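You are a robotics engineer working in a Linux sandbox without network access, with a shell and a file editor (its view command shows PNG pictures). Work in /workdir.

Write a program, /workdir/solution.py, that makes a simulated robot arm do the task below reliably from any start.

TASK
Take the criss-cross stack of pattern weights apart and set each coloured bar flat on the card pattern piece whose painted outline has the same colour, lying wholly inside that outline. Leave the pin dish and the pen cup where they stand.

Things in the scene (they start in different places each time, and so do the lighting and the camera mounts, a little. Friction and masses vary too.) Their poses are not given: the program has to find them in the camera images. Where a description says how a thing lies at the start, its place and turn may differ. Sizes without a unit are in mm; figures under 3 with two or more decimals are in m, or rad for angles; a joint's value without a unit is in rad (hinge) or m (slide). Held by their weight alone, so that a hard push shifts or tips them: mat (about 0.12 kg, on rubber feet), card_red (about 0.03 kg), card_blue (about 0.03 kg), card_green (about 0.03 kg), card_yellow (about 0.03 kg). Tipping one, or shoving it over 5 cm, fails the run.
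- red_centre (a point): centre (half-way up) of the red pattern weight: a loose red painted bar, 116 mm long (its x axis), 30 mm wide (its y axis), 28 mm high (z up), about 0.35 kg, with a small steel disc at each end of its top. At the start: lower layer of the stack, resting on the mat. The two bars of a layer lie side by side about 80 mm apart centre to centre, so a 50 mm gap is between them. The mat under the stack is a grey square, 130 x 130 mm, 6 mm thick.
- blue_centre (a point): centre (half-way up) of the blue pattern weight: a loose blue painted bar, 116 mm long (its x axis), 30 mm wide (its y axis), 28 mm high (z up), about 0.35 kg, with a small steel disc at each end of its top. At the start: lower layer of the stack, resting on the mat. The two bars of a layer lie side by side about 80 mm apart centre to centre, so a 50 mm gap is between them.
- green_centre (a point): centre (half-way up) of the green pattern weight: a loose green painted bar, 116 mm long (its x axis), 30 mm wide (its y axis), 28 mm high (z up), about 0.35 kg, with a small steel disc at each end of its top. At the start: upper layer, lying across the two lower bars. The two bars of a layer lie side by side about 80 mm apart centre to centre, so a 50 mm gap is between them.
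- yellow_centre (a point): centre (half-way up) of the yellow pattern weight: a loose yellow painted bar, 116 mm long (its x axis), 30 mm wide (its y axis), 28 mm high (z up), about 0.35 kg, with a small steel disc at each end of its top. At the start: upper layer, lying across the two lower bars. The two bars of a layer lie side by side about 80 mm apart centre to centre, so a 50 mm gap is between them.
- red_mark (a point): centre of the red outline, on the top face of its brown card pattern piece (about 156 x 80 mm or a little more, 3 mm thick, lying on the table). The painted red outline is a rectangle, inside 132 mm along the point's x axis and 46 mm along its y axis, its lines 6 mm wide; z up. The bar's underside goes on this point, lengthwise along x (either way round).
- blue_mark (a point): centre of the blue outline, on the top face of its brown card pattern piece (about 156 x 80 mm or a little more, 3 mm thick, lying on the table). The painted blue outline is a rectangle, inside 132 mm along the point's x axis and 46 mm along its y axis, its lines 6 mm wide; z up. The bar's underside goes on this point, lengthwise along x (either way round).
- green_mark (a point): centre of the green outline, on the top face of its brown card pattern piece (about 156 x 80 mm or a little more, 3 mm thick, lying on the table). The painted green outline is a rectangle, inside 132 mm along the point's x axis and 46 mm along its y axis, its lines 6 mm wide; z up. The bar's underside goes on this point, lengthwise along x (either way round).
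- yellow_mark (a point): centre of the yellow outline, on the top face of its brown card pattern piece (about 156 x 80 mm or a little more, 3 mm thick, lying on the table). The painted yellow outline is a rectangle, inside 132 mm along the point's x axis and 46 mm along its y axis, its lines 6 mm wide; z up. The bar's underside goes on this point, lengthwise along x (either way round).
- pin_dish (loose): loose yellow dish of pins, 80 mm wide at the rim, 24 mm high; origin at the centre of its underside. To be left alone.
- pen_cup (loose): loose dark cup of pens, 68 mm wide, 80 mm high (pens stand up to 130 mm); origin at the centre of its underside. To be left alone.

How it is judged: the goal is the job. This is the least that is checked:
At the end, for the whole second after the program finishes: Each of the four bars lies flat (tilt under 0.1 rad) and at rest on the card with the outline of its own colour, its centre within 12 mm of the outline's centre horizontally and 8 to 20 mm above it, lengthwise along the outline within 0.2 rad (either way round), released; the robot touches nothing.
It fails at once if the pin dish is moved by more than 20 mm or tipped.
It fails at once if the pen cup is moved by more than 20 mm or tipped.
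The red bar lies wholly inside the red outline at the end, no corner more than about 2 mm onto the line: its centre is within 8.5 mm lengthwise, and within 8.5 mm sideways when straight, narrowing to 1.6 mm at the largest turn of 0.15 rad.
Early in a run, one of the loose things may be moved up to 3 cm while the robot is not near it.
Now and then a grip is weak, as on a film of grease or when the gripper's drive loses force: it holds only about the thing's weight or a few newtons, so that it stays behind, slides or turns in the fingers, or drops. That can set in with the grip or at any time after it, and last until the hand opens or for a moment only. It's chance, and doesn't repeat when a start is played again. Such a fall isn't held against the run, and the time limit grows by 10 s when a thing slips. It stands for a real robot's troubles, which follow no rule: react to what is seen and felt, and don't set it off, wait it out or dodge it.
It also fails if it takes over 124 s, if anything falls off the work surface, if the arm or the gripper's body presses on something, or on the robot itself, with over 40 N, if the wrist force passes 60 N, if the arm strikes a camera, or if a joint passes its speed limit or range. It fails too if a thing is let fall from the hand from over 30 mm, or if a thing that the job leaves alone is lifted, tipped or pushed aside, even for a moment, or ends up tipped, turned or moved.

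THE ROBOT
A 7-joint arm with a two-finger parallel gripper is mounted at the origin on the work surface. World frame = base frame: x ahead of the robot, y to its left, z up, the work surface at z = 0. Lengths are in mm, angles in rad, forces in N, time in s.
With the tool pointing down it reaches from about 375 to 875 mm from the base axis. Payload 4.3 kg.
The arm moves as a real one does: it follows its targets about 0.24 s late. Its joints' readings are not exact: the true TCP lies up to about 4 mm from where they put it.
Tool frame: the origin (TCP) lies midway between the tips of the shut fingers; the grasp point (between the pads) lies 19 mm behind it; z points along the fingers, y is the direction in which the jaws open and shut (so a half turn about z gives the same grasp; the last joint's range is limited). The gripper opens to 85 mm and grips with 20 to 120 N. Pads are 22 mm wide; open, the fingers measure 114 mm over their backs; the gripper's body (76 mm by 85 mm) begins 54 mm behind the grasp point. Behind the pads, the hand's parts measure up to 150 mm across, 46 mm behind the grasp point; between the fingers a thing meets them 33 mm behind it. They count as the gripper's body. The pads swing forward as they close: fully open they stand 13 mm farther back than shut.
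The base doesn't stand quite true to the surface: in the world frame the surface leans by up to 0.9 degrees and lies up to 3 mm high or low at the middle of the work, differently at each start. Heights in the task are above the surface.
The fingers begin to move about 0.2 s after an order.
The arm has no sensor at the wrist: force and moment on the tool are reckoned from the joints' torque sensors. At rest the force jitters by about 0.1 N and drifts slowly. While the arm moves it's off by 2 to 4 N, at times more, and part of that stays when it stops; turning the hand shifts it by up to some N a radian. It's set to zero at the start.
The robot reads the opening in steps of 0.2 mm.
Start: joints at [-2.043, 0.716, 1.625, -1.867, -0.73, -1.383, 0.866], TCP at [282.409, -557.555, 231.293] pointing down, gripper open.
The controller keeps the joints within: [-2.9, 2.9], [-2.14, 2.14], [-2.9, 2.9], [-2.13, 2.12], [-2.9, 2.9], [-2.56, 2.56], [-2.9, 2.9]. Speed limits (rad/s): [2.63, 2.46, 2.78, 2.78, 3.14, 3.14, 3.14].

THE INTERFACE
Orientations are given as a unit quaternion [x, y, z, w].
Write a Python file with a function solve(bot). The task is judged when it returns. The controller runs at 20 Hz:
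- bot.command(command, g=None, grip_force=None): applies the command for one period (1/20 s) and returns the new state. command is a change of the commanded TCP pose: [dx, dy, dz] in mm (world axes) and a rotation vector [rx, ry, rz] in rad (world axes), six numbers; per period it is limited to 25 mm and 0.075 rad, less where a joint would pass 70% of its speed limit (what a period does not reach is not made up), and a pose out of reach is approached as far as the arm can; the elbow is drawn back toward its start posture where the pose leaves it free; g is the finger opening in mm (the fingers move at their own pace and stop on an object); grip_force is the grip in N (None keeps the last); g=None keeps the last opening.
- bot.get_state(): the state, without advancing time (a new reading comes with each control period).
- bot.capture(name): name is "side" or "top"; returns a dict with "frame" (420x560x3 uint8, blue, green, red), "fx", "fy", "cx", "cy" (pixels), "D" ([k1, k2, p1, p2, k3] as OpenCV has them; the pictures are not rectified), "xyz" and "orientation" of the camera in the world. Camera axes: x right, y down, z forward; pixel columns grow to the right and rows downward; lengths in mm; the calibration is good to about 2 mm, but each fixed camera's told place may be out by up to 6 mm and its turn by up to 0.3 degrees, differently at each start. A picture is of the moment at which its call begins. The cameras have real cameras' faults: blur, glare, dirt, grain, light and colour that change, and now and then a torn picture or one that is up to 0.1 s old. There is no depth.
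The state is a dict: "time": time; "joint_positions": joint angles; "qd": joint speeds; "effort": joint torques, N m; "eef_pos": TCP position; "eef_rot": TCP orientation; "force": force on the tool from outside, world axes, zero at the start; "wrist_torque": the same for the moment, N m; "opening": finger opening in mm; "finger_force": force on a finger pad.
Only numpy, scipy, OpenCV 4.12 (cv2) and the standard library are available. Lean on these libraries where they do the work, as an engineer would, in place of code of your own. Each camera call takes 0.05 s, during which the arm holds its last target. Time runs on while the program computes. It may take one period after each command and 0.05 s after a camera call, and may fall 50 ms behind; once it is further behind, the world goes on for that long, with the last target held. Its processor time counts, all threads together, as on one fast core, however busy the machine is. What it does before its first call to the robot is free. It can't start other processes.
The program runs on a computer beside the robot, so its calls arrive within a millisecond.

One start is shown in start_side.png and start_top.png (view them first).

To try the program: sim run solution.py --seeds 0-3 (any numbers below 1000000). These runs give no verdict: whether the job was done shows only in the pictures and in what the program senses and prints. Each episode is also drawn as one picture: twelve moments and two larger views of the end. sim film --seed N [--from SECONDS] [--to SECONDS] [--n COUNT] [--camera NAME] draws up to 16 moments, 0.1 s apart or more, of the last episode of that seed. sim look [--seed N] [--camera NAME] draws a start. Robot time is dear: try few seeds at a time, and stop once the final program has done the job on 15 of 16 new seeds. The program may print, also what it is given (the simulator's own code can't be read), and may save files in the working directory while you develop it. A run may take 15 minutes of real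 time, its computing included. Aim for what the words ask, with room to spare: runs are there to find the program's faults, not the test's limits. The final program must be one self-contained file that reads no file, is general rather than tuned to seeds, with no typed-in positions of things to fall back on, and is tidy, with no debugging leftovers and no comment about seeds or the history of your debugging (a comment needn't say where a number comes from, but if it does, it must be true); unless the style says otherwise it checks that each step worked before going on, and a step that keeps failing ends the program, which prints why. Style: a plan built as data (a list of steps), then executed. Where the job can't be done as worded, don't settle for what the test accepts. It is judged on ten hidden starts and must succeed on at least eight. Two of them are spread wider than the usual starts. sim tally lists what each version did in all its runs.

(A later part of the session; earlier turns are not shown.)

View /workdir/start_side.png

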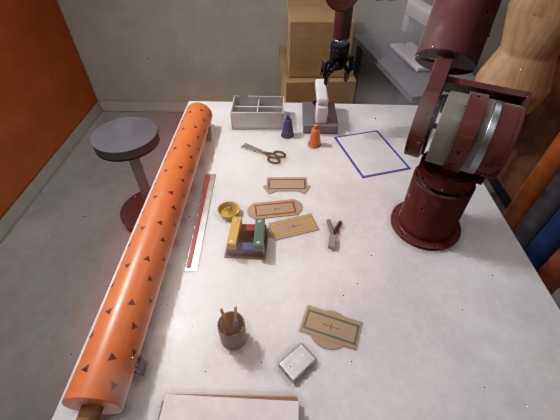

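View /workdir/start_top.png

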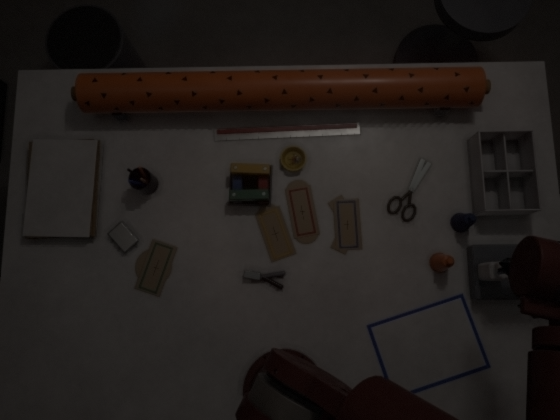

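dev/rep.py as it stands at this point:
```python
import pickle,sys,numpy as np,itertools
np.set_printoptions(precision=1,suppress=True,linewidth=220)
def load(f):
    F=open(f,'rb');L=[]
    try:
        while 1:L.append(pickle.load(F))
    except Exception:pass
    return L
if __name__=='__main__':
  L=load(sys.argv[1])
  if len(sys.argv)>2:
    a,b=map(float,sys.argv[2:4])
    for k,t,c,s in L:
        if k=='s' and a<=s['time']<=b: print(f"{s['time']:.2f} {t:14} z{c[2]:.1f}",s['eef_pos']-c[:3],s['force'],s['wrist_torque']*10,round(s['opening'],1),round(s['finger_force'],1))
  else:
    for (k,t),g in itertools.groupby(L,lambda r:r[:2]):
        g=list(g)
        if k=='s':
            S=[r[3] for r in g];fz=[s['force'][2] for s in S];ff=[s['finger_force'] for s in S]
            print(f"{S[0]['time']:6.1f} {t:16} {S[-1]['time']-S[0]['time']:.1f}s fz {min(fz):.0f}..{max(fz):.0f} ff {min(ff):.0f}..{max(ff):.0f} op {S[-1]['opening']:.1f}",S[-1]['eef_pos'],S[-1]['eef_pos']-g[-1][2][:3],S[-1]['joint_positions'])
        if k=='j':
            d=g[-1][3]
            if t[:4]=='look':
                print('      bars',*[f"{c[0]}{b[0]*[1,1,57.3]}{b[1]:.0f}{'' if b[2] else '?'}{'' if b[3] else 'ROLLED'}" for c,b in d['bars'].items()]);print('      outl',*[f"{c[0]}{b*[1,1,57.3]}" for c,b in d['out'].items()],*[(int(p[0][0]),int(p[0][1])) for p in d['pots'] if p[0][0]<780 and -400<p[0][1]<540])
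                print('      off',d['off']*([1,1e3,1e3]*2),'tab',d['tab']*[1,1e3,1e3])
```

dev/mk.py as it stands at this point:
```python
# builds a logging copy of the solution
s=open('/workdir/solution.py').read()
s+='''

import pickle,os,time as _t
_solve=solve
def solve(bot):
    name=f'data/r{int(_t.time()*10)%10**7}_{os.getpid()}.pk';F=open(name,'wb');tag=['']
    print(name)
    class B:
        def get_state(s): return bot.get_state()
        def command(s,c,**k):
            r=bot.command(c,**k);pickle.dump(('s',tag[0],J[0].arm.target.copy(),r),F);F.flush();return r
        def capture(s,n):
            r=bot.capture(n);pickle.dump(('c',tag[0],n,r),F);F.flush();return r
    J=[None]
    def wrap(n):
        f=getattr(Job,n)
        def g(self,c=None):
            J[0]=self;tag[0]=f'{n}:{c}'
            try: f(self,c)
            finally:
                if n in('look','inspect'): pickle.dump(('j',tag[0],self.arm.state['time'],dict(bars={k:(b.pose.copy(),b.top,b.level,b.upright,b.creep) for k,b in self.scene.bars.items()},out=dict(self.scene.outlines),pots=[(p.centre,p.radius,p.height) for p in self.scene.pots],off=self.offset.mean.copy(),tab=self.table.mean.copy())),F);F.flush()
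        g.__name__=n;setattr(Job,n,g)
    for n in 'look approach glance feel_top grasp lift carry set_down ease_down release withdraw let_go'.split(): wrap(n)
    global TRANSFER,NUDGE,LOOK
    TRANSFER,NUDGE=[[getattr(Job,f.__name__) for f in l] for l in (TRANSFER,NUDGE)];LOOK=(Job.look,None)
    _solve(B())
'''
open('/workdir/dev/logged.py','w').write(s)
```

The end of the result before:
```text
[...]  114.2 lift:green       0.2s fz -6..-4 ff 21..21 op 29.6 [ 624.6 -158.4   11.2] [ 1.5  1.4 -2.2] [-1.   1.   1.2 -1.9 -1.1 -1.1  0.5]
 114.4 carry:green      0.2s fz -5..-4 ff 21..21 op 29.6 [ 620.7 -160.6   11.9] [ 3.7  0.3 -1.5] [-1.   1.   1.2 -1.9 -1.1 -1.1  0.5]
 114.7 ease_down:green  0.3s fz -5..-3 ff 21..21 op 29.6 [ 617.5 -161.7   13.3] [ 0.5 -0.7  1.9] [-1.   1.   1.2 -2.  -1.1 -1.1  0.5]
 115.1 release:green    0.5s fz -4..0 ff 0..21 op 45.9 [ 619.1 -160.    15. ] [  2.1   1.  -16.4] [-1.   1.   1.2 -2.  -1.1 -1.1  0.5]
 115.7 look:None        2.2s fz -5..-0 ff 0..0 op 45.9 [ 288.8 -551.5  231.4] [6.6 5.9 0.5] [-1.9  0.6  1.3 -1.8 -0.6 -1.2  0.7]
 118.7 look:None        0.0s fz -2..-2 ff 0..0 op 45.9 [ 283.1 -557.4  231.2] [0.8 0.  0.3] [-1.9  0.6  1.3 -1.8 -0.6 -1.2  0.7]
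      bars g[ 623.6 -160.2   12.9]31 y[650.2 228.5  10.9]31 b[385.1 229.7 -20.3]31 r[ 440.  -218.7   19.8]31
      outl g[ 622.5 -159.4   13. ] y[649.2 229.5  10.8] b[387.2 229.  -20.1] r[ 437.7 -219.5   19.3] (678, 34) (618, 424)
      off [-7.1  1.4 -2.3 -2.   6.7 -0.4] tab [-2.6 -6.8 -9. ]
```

```bash
cd /workdir; python3 dev/rep.py data/r*.pk 86.1 87.1 | cut -c1-150; echo; python3 dev/rep.py data/r*.pk 95.6 96.7 | cut -c1-150
```

View /workdir/pics/film_23_9.png

```text
86.14 set_down:blue  z8.6 [-0.6 -0.4  1.1] [ 1.   1.9 -5.5] [-2.  -0.1 -1.8] 29.6 22.6
86.19 set_down:blue  z8.4 [-0.6 -0.4  1.1] [ 0.8  1.9 -5. ] [-1.6  0.1 -1.6] 29.6 22.6
86.24 set_down:blue  z8.3 [-0.6 -0.4  1. ] [ 0.9  1.6 -4.8] [-1.1  0.1 -1.5] 29.6 22.6
86.29 set_down:blue  z8.1 [-0.5 -0.4  1. ] [ 0.5  0.9 -4.3] [-0.7  0.2 -0.8] 29.6 22.6
86.34 set_down:blue  z8.0 [-0.5 -0.4  1. ] [ 0.5  0.8 -3.3] [ 0.2  0.6 -0.8] 29.6 22.6
86.39 set_down:blue  z7.8 [-0.5 -0.4  1. ] [ 0.7  0.8 -3.4] [ 0.2  0.7 -1. ] 29.6 22.6
86.44 set_down:blue  z7.6 [-0.5 -0.4  1. ] [ 0.7  0.7 -3.2] [ 0.4  0.8 -1. ] 29.6 22.6
86.49 set_down:blue  z7.5 [-0.5 -0.4  1. ] [ 0.   0.6 -3.5] [ 0.3  0.5 -0.3] 29.6 22.6
86.54 set_down:blue  z7.3 [-0.5 -0.4  1. ] [ 0.2  0.3 -3.9] [ 0.1  0.3 -0.3] 29.6 22.6
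86.59 set_down:blue  z7.2 [-0.4 -0.4  1. ] [ 0.3  0.5 -3.3] [ 0.2  0.6 -0.6] 29.6 22.6
86.64 set_down:blue  z7.0 [-0.4 -0.3  1.1] [-2.1  2.  13.9] [ 0.4  5.4 -0.7] 29.6 24.8
86.69 set_down:blue  z10.6 [-0.4 -0.4 -2.6] [-3.4  3.5 28.4] [ 1.7  7.8 -0.7] 29.6 26.7
86.74 release:blue   z10.6 [-0.4 -0.4 -2.6] [-3.5  3.4 28.1] [ 1.5  7.9 -0.7] 29.6 26.7
86.79 release:blue   z10.6 [-0.4 -0.4 -2.5] [-3.3  3.3 28.1] [ 1.5  8.  -0.9] 29.6 26.7
86.84 release:blue   z10.6 [-0.4 -0.4 -2.5] [-3.3  3.4 28.1] [ 1.6  7.9 -0.9] 29.6 26.7
86.89 release:blue   z10.6 [-0.4 -0.3 -2.5] [-3.1  2.6 21. ] [ 0.   7.9 -1.1] 29.6 25.8
86.94 release:blue   z10.6 [-0.4 -0.3 -2.5] [0.4 1.  0.3] [-0.2  0.1 -0.7] 35.4 0.0
86.99 release:blue   z10.6 [-0.4 -0.3 -2.4] [ 0.2  0.8 -0.4] [-0.7 -0.  -0.6] 42.8 0.0
87.04 release:blue   z13.3 [-0.2 -0.2 -5. ] [-0.3  0.8 -0.4] [-0.6 -0.2 -0.2] 45.9 0.0
87.09 release:blue   z18.8 [ -0.2  -0.1 -10.1] [-0.9  1.4 -0.7] [-1.  -0.7  0.2] 45.9 0.0

95.64 set_down:red   z11.5 [-0.4  0.2  1. ] [-1.6  1.6 -3.7] [-0.8 -1.1 -0.9] 29.6 20.4
95.69 set_down:red   z11.4 [-0.4  0.2  1. ] [-1.7  2.  -2.8] [-0.7 -0.3 -1.2] 29.6 20.4
95.74 set_down:red   z11.2 [-0.4  0.2  1. ] [-1.4  1.2 -2.7] [-0.3 -0.2 -0.6] 29.6 20.4
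95.79 set_down:red   z11.1 [-0.4  0.2  0.9] [-1.5  1.  -3.1] [-0.4 -0.7 -0.4] 29.6 20.4
95.84 set_down:red   z10.9 [-0.4  0.2  0.9] [-1.4  1.3 -3.7] [-0.8 -1.2 -0.7] 29.6 20.4
95.89 set_down:red   z10.7 [-0.4  0.2  0.9] [-1.6  1.8 -3.3] [-0.9 -0.8 -1.2] 29.6 20.4
95.94 set_down:red   z10.6 [-0.4  0.2  0.9] [-1.7  2.3 -3.2] [-0.9 -0.8 -1.4] 29.6 20.4
95.99 set_down:red   z10.4 [-0.4  0.2  0.9] [-1.8  2.4 -3. ] [-0.9 -0.6 -1.5] 29.6 20.4
96.04 set_down:red   z10.3 [-0.4  0.2  0.9] [-2.   2.3 -3. ] [-0.9 -0.8 -1.4] 29.6 20.4
96.09 set_down:red   z10.1 [-0.4  0.2  0.9] [-2.1  2.8 -2.5] [-0.8 -0.3 -1.8] 29.6 20.4
96.14 set_down:red   z9.9 [-0.4  0.2  0.9] [-2.5  3.3 -2.3] [-0.9 -0.3 -2. ] 29.6 20.4
96.19 set_down:red   z9.8 [-0.4  0.1  0.9] [-4.2  6.1 13.5] [ 3.8  1.9 -1.9] 29.6 22.4
96.24 set_down:red   z13.2 [-0.4  0.1 -2.5] [-3.8  8.3 28.9] [ 8.6  1.3 -1.8] 29.6 24.2
96.29 release:red    z13.2 [-0.4  0.1 -2.5] [-4.3  6.9 27. ] [ 6.2  1.7 -1.8] 29.6 24.1
96.34 release:red    z13.2 [-0.4  0.1 -2.5] [-4.3  7.1 27. ] [ 6.4  1.6 -1.8] 29.6 24.1
96.39 release:red    z13.2 [-0.4  0.1 -2.5] [-4.3  7.  27. ] [ 6.4  1.6 -1.9] 29.6 24.1
96.44 release:red    z13.2 [-0.4  0.1 -2.5] [-4.6  7.  24.1] [ 6.3  1.9 -1.7] 29.6 23.8
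96.49 release:red    z13.2 [-0.4  0.1 -2.5] [-2.4  2.8  0.5] [-0.9 -0.9 -1.6] 35.4 0.0
96.54 release:red    z13.2 [-0.4  0.1 -2.5] [-2.4  3.1 -0.3] [-1.  -1.  -1.7] 42.8 0.0
96.59 release:red    z16.0 [-0.3  0.1 -5.1] [-3.1  2.9 -0.9] [-1.2 -1.6 -1.4] 45.9 0.0
96.64 release:red    z21.5 [ -0.1  -0.  -10.2] [-3.9  4.2 -0.1] [-1.3 -1.4 -2.2] 45.9 0.0
96.69 release:red    z27.0 [ -0.5  -0.2 -14.8] [-3.9  3.2 -0.2] [-1.1 -1.2 -1.4] 45.9 0.0
```

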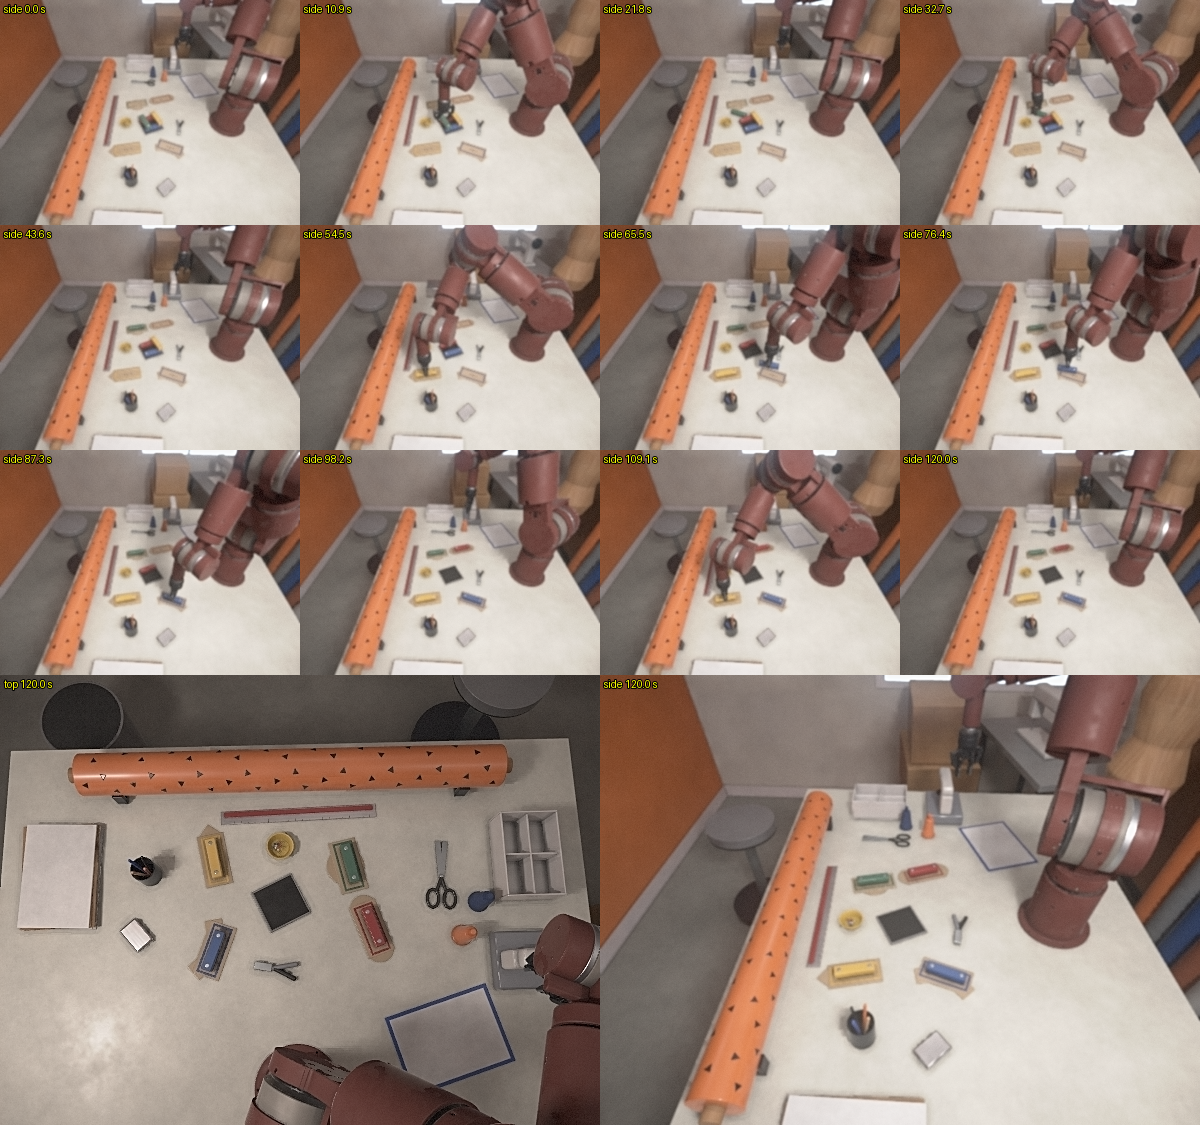

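```bash
cd /workdir; python3 - <<'E'
import re,ast
s=open('solution.py').read()
t=ast.parse(s)
names=set()
for n in ast.walk(t):
    if isinstance(n,(ast.FunctionDef,ast.ClassDef)): names.add(n.name)
    if isinstance(n,ast.Name) and isinstance(n.ctx,ast.Store): names.add(n.id)
    if isinstance(n,ast.alias): names.add(n.asname or n.name)
    if isinstance(n,ast.Attribute) and isinstance(n.ctx,ast.Store): names.add(n.attr)
print([n for n in names if len(re.findall(r'\b'+n+r'\b',s))<2])
print(max(map(len,s.splitlines())), len(s.splitlines()), re.findall(r'(?i)seed|debug|todo|open\(',s))
E
sim run solution.py --seeds 20-23
```

```text
[]
119 1035 []
seed 20: ran (77.7 s, 3.4 s of it while the program computed)
  peaks (forces smoothed over 0.04 s; joint_speed as a share of its limit): {'wrist_N': 25.7, 'joint_speed': 0.67}
  printed:
     24.7 s  green bar laid, margin to its line 0.7 mm
     41.1 s  yellow bar laid, margin to its line 5.6 mm
     65.2 s  blue bar laid, margin to its line 7.0 mm
     65.2 s  red bar laid, margin to its line 5.3 mm
     76.4 s  green bar laid, margin to its line 5.9 mm
    Finished after 76.4 s.
    green: 5.9 mm inside its line
    yellow: 3.2 mm inside its line
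    blue: 7.1 mm inside its line
    red: 4.7 mm inside its line
seed 21: ran (112.37 s, 4.07 s of it while the program computed)
  peaks (forces smoothed over 0.04 s; joint_speed as a share of its limit): {'wrist_N': 14.73, 'joint_speed': 0.66}
  printed:
     16.4 s  lift (green) failed: the bar has slipped out of the fingers
     40.0 s  green bar laid, margin to its line 1.6 mm
     60.6 s  yellow bar laid, margin to its line 2.3 mm
     87.5 s  blue bar laid, margin to its line 5.3 mm
     87.5 s  red bar laid, margin to its line 6.3 mm
    111.1 s  yellow bar laid, margin to its line 5.1 mm
    111.1 s  blue bar laid, margin to its line 6.7 mm
    111.1 s  green bar laid, margin to its line 6.2 mm
    Finished after 111.1 s.
    green: 6.2 mm inside its line
    yellow: 5.1 mm inside its line
    blue: 6.7 mm inside its line
    red: 4.5 mm inside its line
seed 22: ran (3.16 s, 1.11 s of it while the program computed)
  peaks (forces smoothed over 0.04 s; joint_speed as a share of its limit): {'wrist_N': 0.03, 'joint_speed': 0.0}
  printed:
      0.0 s  look (scene) failed: the yellow outline is not to be seen
      0.4 s  look (scene) failed: the yellow outline is not to be seen
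      1.0 s  look (scene) failed: the yellow outline is not to be seen
      1.5 s  look (scene) failed: the yellow outline is not to be seen
    Giving up: look has failed 4 times.
seed 23: ran (118.44 s, 4.54 s of it while the program computed)
  peaks (forces smoothed over 0.04 s; joint_speed as a share of its limit): {'wrist_N': 21.6, 'joint_speed': 0.67}
  printed:
     25.1 s  green bar laid, margin to its line -2.1 mm
     41.0 s  yellow bar laid, margin to its line 4.4 mm
     67.5 s  blue bar laid, margin to its line 4.3 mm
     67.5 s  red bar laid, margin to its line 2.1 mm
     92.7 s  yellow bar laid, margin to its line 6.7 mm
     92.7 s  blue bar laid, margin to its line 6.1 mm
     92.7 s  green bar laid, margin to its line -5.5 mm
     92.7 s  red bar laid, margin to its line 6.6 mm
    101.9 s  green bar laid, margin to its line -4.7 mm
    110.3 s  green bar laid, margin to its line -5.3 mm
    Finished after 117.1 s.
    green: centred once more, with no time left to look at it
    yellow: 6.2 mm inside its line
    blue: 3.2 mm inside its line
    red: 5.5 mm inside its line
seed 20 drawn, picture: /workdir/pics/film_27_20.png
seed 21 drawn, picture: /workdir/pics/film_27_21.png
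seed 22 drawn, picture: /workdir/pics/film_27_22.png
seed 23 drawn, picture: /workdir/pics/film_27_23.png
4 run
```

View /workdir/pics/film_27_22.png

View /workdir/pics/film_27_23.png

```bash
cd /workdir; cat dev/tv4.py dev/grab.py dev/looks.py; ls data data/old pics | head -120; sim look --help
```

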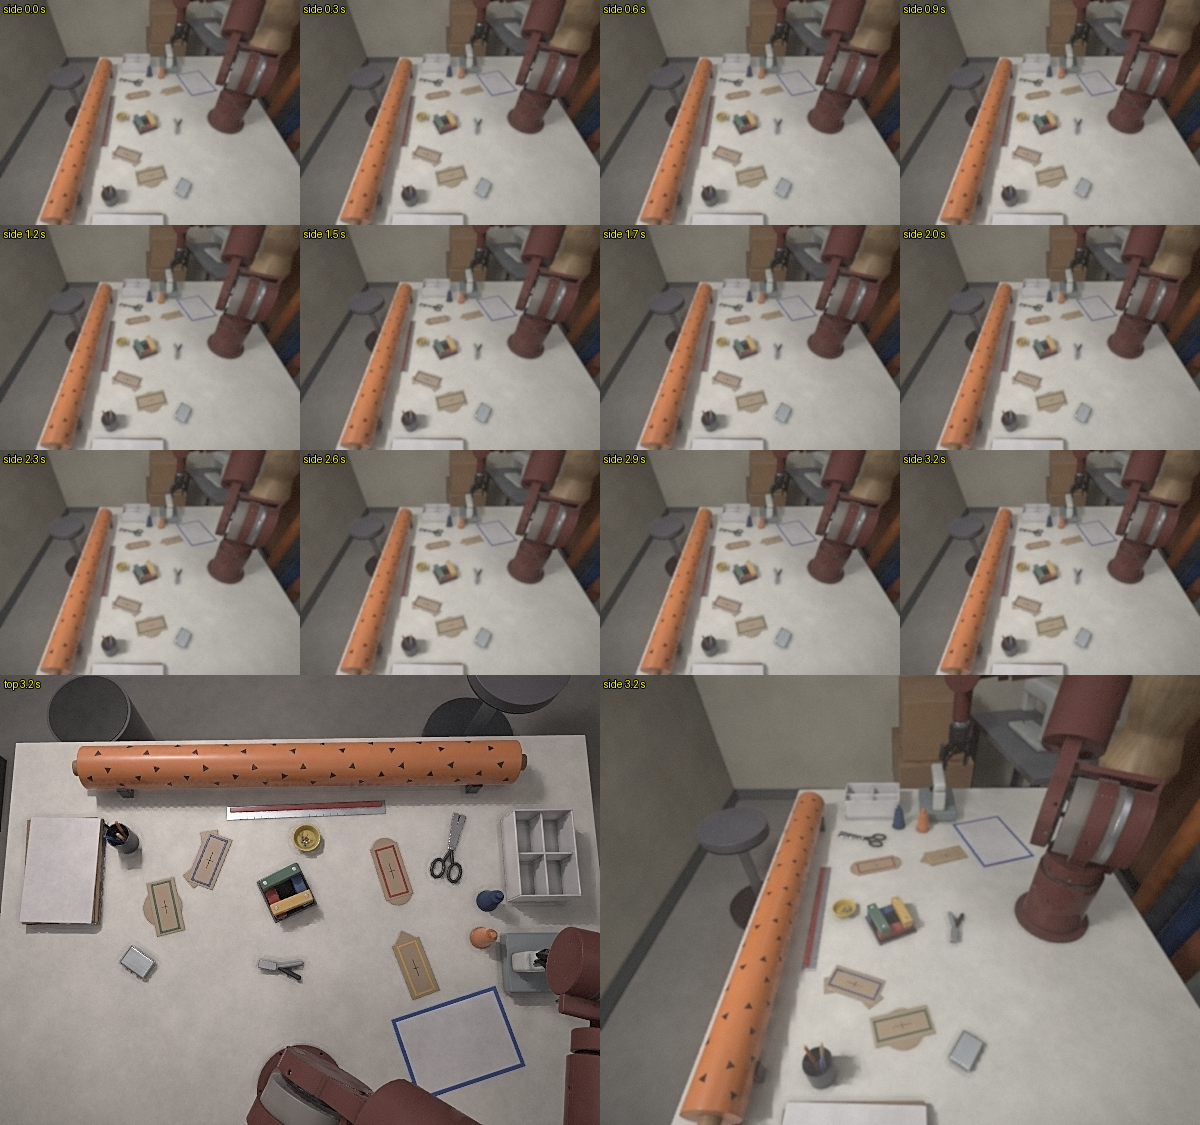

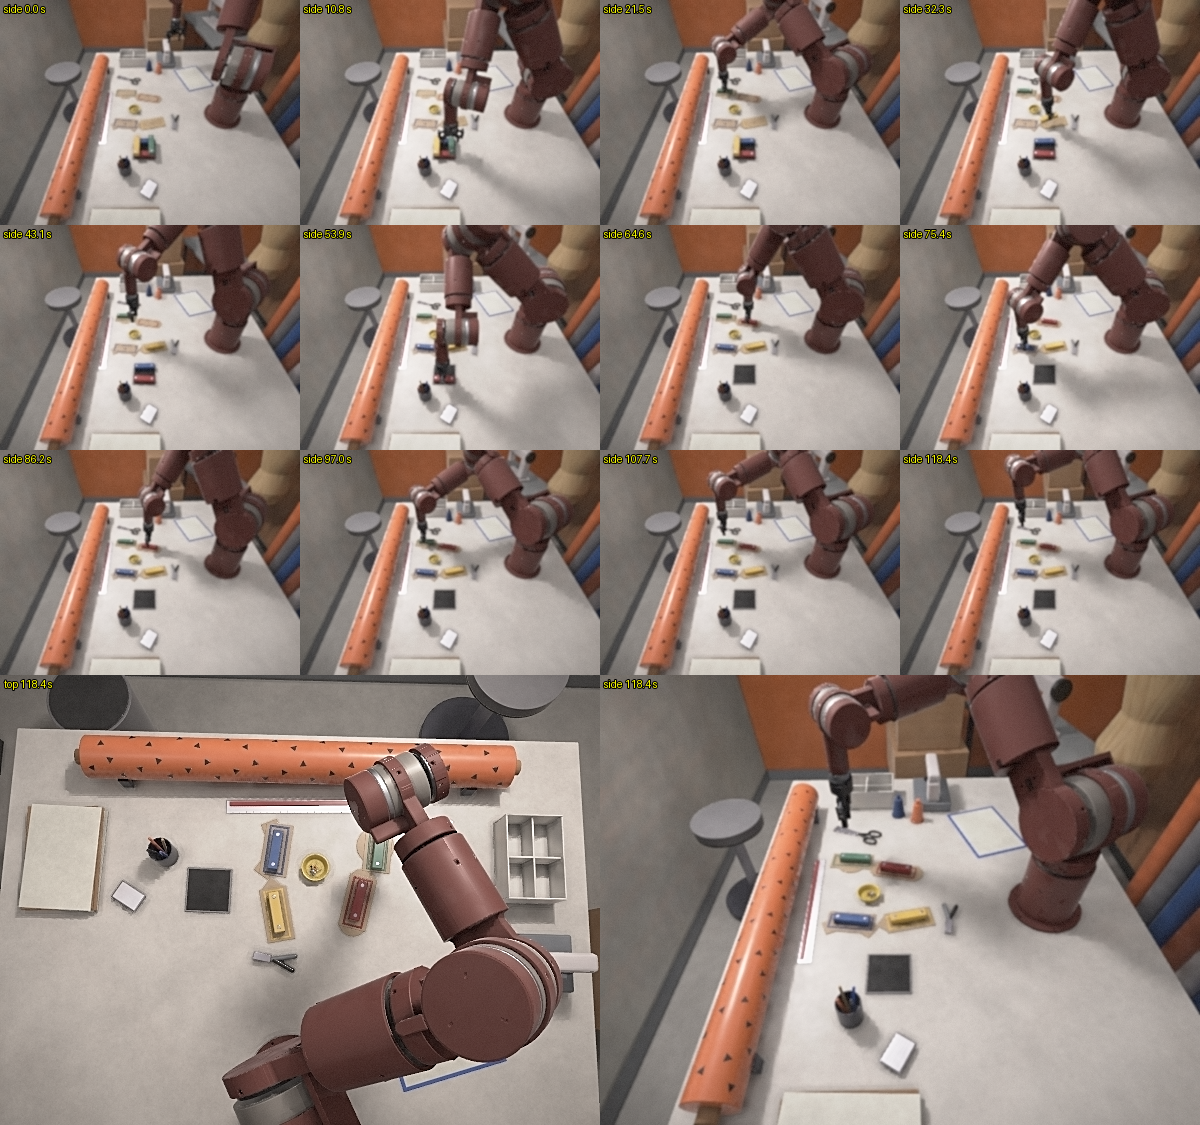

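```text
import sys,time
sys.path[:0]=['dev','.']
from solution import *
from load import sets
np.set_printoptions(precision=2,suppress=True,linewidth=200)
outs=[]
px=lambda p:((np.array(p)[...,:2]-GRID[0,0])/CELL)[...,::-1].round().astype(np.int32)
C={'red':(0,0,255),'green':(0,160,0),'blue':(255,0,0),'yellow':(0,220,255)}
for n,s in enumerate(sets()):
    sc=Scene();t=time.process_time();v=View(s)
    im=(v.plan(3)*200).clip(0,255).astype('uint8')
    try: sc.update(v,0)
    except StepFailed as e: print(n,e);outs.append(im);continue
    t=time.process_time()-t
    for c in COLOURS:
        cv2.circle(im,px(sc.outlines[c]).tolist(),4,C[c],-1)
        b=sc.bars[c].pose;o=sc.outlines[c].copy();o[2]=b[2]+half_turn(o[2]-b[2])
        t1=time.process_time();r,h=choose_route(sc,c,b,o);t1=time.process_time()-t1;cv2.polylines(im,[px(r)],False,C[c],3 if h>100 else 1)
        g=choose_grip(sc,c,64 if c in UPPER else 50)
        if g[0] or g[1]<50 or not sc.bars[c].upright: print(n,c,g,sc.bars[c])
        sc.bars[c]=Bar(o,31)
    for p,r,h in [(q.centre,q.radius,q.height) for q in sc.pots]: cv2.circle(im,px(p).tolist(),int(r/3),(255,0,255) if h>50 else (0,0,0))
    im=im[::-1,::-1].copy();cv2.putText(im,str(n),(5,40),0,.7,(0,0,0),2);outs.append(im)
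print(t,t1)
cv2.imwrite('/tmp/a.png',np.vstack([np.hstack(outs[i:i+5]) for i in range(0,45,5)]))
import pickle,time,os,numpy as np
def solve(bot):
    d={'top':[],'side':[]}
    for i in range(6):
        for n in d: d[n].append(bot.capture(n))
    k=len([f for f in os.listdir('data') if f.startswith('g')])
    pickle.dump(d,open(f'data/g{k}_{os.getpid()}_{int(time.time()*1000)%100000}.pk','wb'))
    for n in d: print(n,{a:np.round(b,4).tolist() for a,b in d[n][0].items() if a!='frame'})
    print(bot.get_state())
import sys;sys.path[:0]=['.','dev']
from solution import *
from rep import load
def looks(f):
    L=load(f);C=[r[3] for r in L if r[0]=='c' and r[1][:4]=='look'];J=[r[3] for r in L if r[0]=='j' and r[1][:4]=='look']
    return [(C[3*i:3*i+3],j) for i,j in enumerate(J)]
if __name__=='__main__':
  outs=[]
  for f in sys.argv[1:]:
    for c,j in looks(f)[:6]:
        v=View(c);k=4
        im=cv2.resize((v.image*200).clip(0,255).astype('uint8'),None,fx=k,fy=k,interpolation=cv2.INTER_CUBIC)
        def draw(p,z,L,W,col): cv2.polylines(im,[(((v.pixels(spread(p,L,W)[[0,1,3,2]],z)+.5)*k-.5)*16).astype(np.int32)],True,col,1,cv2.LINE_AA,4)
        for b in j['bars'].values(): draw(b[0],b[1],116,30,(255,0,255))
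        for o in j['out'].values(): draw(o,3,138,52,(0,0,0))
        outs.append(im[135*k:285*k,150*k:425*k])
  if len(outs)%2: outs.append(outs[0]*0)
  cv2.imwrite('/tmp/a.png',np.vstack([np.hstack(outs[i:i+2]) for i in range(0,len(outs),2)]))
data:
d12803.pk
d12805.pk
g0_1596_79649.pk
g1_1593_82869.pk
g2_1598_83141.pk
g3_1594_92954.pk
g4_3883_14284.pk
g5_3966_15239.pk
g6_3960_16124.pk
g7_4307_27055.pk
old
probe.pk
r2224168_31589.pk

data/old:
r2182358_9618.pk
r2182365_9621.pk
r2190005_12803.pk
r2190006_12805.pk
r2199902_18778.pk
r2208275_20673.pk
r2208276_20676.pk
r2208277_20675.pk
r2215631_25857.pk
r2215634_25860.pk
r2215638_25862.pk
r2215644_25861.pk

pics:
film_10_1.png
film_12_1.png
film_12_2.png
film_14_1.png
film_14_2.png
film_15_3.png
film_18_4.png
film_18_5.png
film_18_6.png
film_22_5.png
film_22_6.png
film_22_7.png
film_22_8.png
film_23_9.png
film_27_20.png
film_27_21.png
film_27_22.png
film_27_23.png
film_9_1.png
look_1.png
look_10.png
look_11.png
look_12.png
look_13.png
look_14.png
look_15.png
look_16.png
look_17.png
look_18.png
look_19.png
look_2.png
look_20.png
look_21.png
look_22.png
look_23.png
look_24.png
look_25.png
look_26.png
look_27.png
look_28.png
look_29.png
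look_3.png
look_30.png
look_31.png
look_32.png
look_33.png
look_34.png
look_35.png
look_36.png
look_37.png
look_38.png
look_39.png
look_4.png
look_40.png
look_41.png
look_42.png
look_5.png
look_6.png
look_7.png
look_8.png
look_9.png
usage: sim look [-h] [--seed SEED] [--camera CAMERA]

options:
  -h, --help       show this help message and exit
  --seed SEED
  --camera CAMERA
```

```bash
cd /workdir; mv data/r*.pk data/old; python3 dev/mk.py; sim run dev/logged.py --seeds 22-23; cat dev/load.py; for f in data/r*.pk; do python3 dev/rep.py $f | grep -E "bars|outl|off|green" | cut -c1-190; done
```

```text
seed 22: ran (3.3 s, 1.25 s of it while the program computed)
  peaks (forces smoothed over 0.04 s; joint_speed as a share of its limit): {'wrist_N': 0.03, 'joint_speed': 0.0}
  printed:
    data/r2230607_7498.pk
      0.0 s  look (scene) failed: the yellow outline is not to be seen
      0.6 s  look (scene) failed: the yellow outline is not to be seen
      1.1 s  look (scene) failed: the yellow outline is not to be seen
      1.5 s  look (scene) failed: the yellow outline is not to be seen
    Giving up: look has failed 4 times.
seed 23: stopped at 88.93 s: the force at the wrist passed 60 N (88.93 s, 3.44 s of it while the program computed)
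  peaks (forces smoothed over 0.04 s; joint_speed as a share of its limit): {'wrist_N': 69.22, 'joint_speed': 0.67}
  printed:
    data/r2230607_7499.pk
     25.2 s  green bar laid, margin to its line -2.1 mm
     41.2 s  yellow bar laid, margin to its line 4.4 mm
     64.3 s  blue bar laid, margin to its line 4.7 mm
     64.3 s  red bar laid, margin to its line 2.1 mm
     75.5 s  green bar laid, margin to its line -10.3 mm
seed 22 drawn, picture: /workdir/pics/film_29_22.png
seed 23 drawn, picture: /workdir/pics/film_29_23.png
2 run
import pickle,glob,cv2
def sets():
    S=[pickle.load(open(f,'rb'))['top'][:3] for f in sorted(glob.glob('data/g*'))]
    nom=dict(S[4][0])
    for f in ['start_top.png']+[f'pics/look_{i}.png' for i in list(range(1,13,2))+list(range(13,43))]:
        S.append([dict(nom,frame=cv2.imread(f))])
    return S
      bars
      outl g[496.1 376.7  13.3]
      off [0. 0. 0. 0. 0. 0.] tab [0. 0. 0.]
      bars
      outl g[496.3 376.7  13.3]
      off [0. 0. 0. 0. 0. 0.] tab [0. 0. 0.]
      bars
      outl g[496.2 376.7  13.3]
      off [0. 0. 0. 0. 0. 0.] tab [0. 0. 0.]
      bars
      outl g[496.  376.7  13.3]
      off [0. 0. 0. 0. 0. 0.] tab [0. 0. 0.]
      bars g[480.  244.6 -88.3]62 y[561.3 247.6 -91.1]62 b[520.9 206.1   0.3]34 r[520.5 286.1   0.3]34
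      outl g[ 659.5 -244.9   -5.8] y[468.3  56.1  10.9] b[643.5  53.8  -7.2] r[ 492.3 -185.1  -13.4] (624, 379) (585, -59)
      off [0. 0. 0. 0. 0. 0.] tab [0. 0. 0.]
   0.8 approach:green   3.2s fz -3..3 ff 0..0 op 0.0 [475.8 247.6  88.4] [-4.2  3.   4.8] [-0.1  0.5  0.9 -2.1 -0.6 -0.7 -0.4]
   4.0 feel_top:green   5.6s fz -2..18 ff 0..9 op 58.0 [479.3 244.   66. ] [-0.8 -0.7 -0.1] [-0.   0.6  0.8 -2.1 -0.6 -0.7 -0.4]
  10.1 grasp:green      3.4s fz -1..2 ff 0..22 op 29.6 [479.7 244.5  40.7] [-0.4 -0.2 -0.8] [ 0.   0.6  0.7 -2.1 -0.7 -0.6 -0.4]
  13.6 lift:green       0.7s fz -6..-3 ff 22..22 op 29.6 [481.8 244.9  87.1] [ 1.8  0.3 -5.7] [-0.   0.5  0.8 -2.1 -0.6 -0.7 -0.5]
  14.4 carry:green      3.3s fz -5..-1 ff 22..22 op 29.6 [ 656.8 -241.9   93.1] [-2.5  3.  -0.3] [-0.4  0.8  0.2 -1.4 -0.1 -1.  -0.1]
  17.7 set_down:green   4.1s fz -5..12 ff 22..23 op 29.6 [ 659.6 -245.    13.4] [ 0.2 -0.1 -2.5] [-1.   1.   1.1 -1.7 -1.  -1.1  0.5]
  21.9 release:green    0.5s fz -3..1 ff 0..22 op 45.9 [ 658.8 -244.8   19.6] [ -0.6   0.1 -16.3] [-1.   1.   1.1 -1.7 -1.  -1.1  0.6]
      bars g[ 668.3 -253.2   -4. ]31 y[561.3 247.6 -91.1]62 b[520.9 206.1   0.3]34 r[520.5 286.1   0.3]34
      outl g[ 659.5 -244.9   -5.8] y[454.6  46.8  10.9] b[643.5  53.8  -7.2] r[ 492.3 -185.1  -13.4] (624, 379) (585, -59)
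      off [-1.8 -0.5  1.1  6.9  0.8 -1.6] tab [ 0.8  2.2 -5.9]
      bars g[ 671.3 -253.9   -3.9]31 y[450.7  49.5  11.1]31 b[520.6 204.3   0.9]34 r[520.8 286.5  -4.4]34
      outl g[ 659.5 -244.9   -5.8] y[454.6  46.8  10.9] b[643.5  53.8  -7.2] r[ 492.3 -185.1  -13.4] (624, 379) (585, -59)
      off [-2.2 -5.2  7.6  5.2  4.3 -6. ] tab [ 0.8  2.1 -6. ]
      bars g[ 678.3 -264.9   -1.8]31 y[448.3  49.2  11.4]31 b[640.4  53.3  -7. ]31 r[ 486.8 -183.6  -13.4]31
      outl g[ 659.5 -244.9   -5.8] y[454.6  46.8  10.9] b[643.5  53.8  -7.2] r[ 492.3 -185.1  -13.4] (624, 379) (585, -59)
      off [ -2.2 -11.8  -1.7   5.5   5.5  -3.2] tab [ 0.9  1.2 -6.6]
  64.3 approach:green   2.2s fz -2..3 ff 0..0 op 52.0 [ 672.4 -260.4   56.1] [-2.7 -2.5  6.8] [-1.   1.   1.2 -1.6 -1.  -1.2  0.4]
  66.6 grasp:green      1.3s fz -4..2 ff 0..21 op 30.0 [ 676.7 -255.7   14.1] [ 1.5  2.1 -0.2] [-1.   1.1  1.2 -1.7 -1.1 -1.2  0.5]
  67.9 lift:green       0.8s fz -6..-4 ff 21..21 op 30.0 [ 674.5 -257.4   61.1] [-0.6  0.5 -5. ] [-1.   1.   1.3 -1.7 -1.  -1.3  0.5]
  68.7 carry:green      0.6s fz -6..-2 ff 21..21 op 30.0 [ 659.5 -241.6   65.8] [ 1.5 -3.4 -0.2] [-1.   1.   1.3 -1.7 -1.  -1.2  0.6]
  69.4 set_down:green   2.6s fz -6..9 ff 21..22 op 30.0 [ 657.7 -238.9   13.7] [-0.3 -0.7 -2.5] [-1.   1.1  1.3 -1.8 -1.1 -1.2  0.6]
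  72.0 release:green    0.5s fz -4..1 ff 0..21 op 45.9 [ 657.  -238.5   18.4] [ -1.   -0.3 -17.8] [-1.1  1.1  1.3 -1.8 -1.1 -1.2  0.6]
      bars g[ 657.5 -258.7  -10.1]31 y[447.   49.1  11.2]31 b[638.4  53.8  -7.3]31 r[ 485.1 -183.2  -13.4]31
      outl g[ 659.5 -244.9   -5.8] y[454.6  46.8  10.9] b[643.5  53.8  -7.2] r[ 492.3 -185.1  -13.4] (624, 379) (585, -59)
      off [ -2.2 -11.8  -1.7   5.5   5.5  -3.2] tab [ 0.9  1.  -6.5]
  86.6 approach:green   1.7s fz -2..1 ff 0..0 op 52.0 [ 653.9 -247.2   54.2] [-1.3  4.8  5.4] [-1.   0.9  1.1 -1.7 -0.9 -1.1  0.6]
  88.3 grasp:green      0.5s fz -2..1 ff 0..0 op 52.0 [ 654.8 -254.8   30.9] [-0.4 -2.8 13.6] [-1.   1.   1.2 -1.7 -1.  -1.2  0.6]
```

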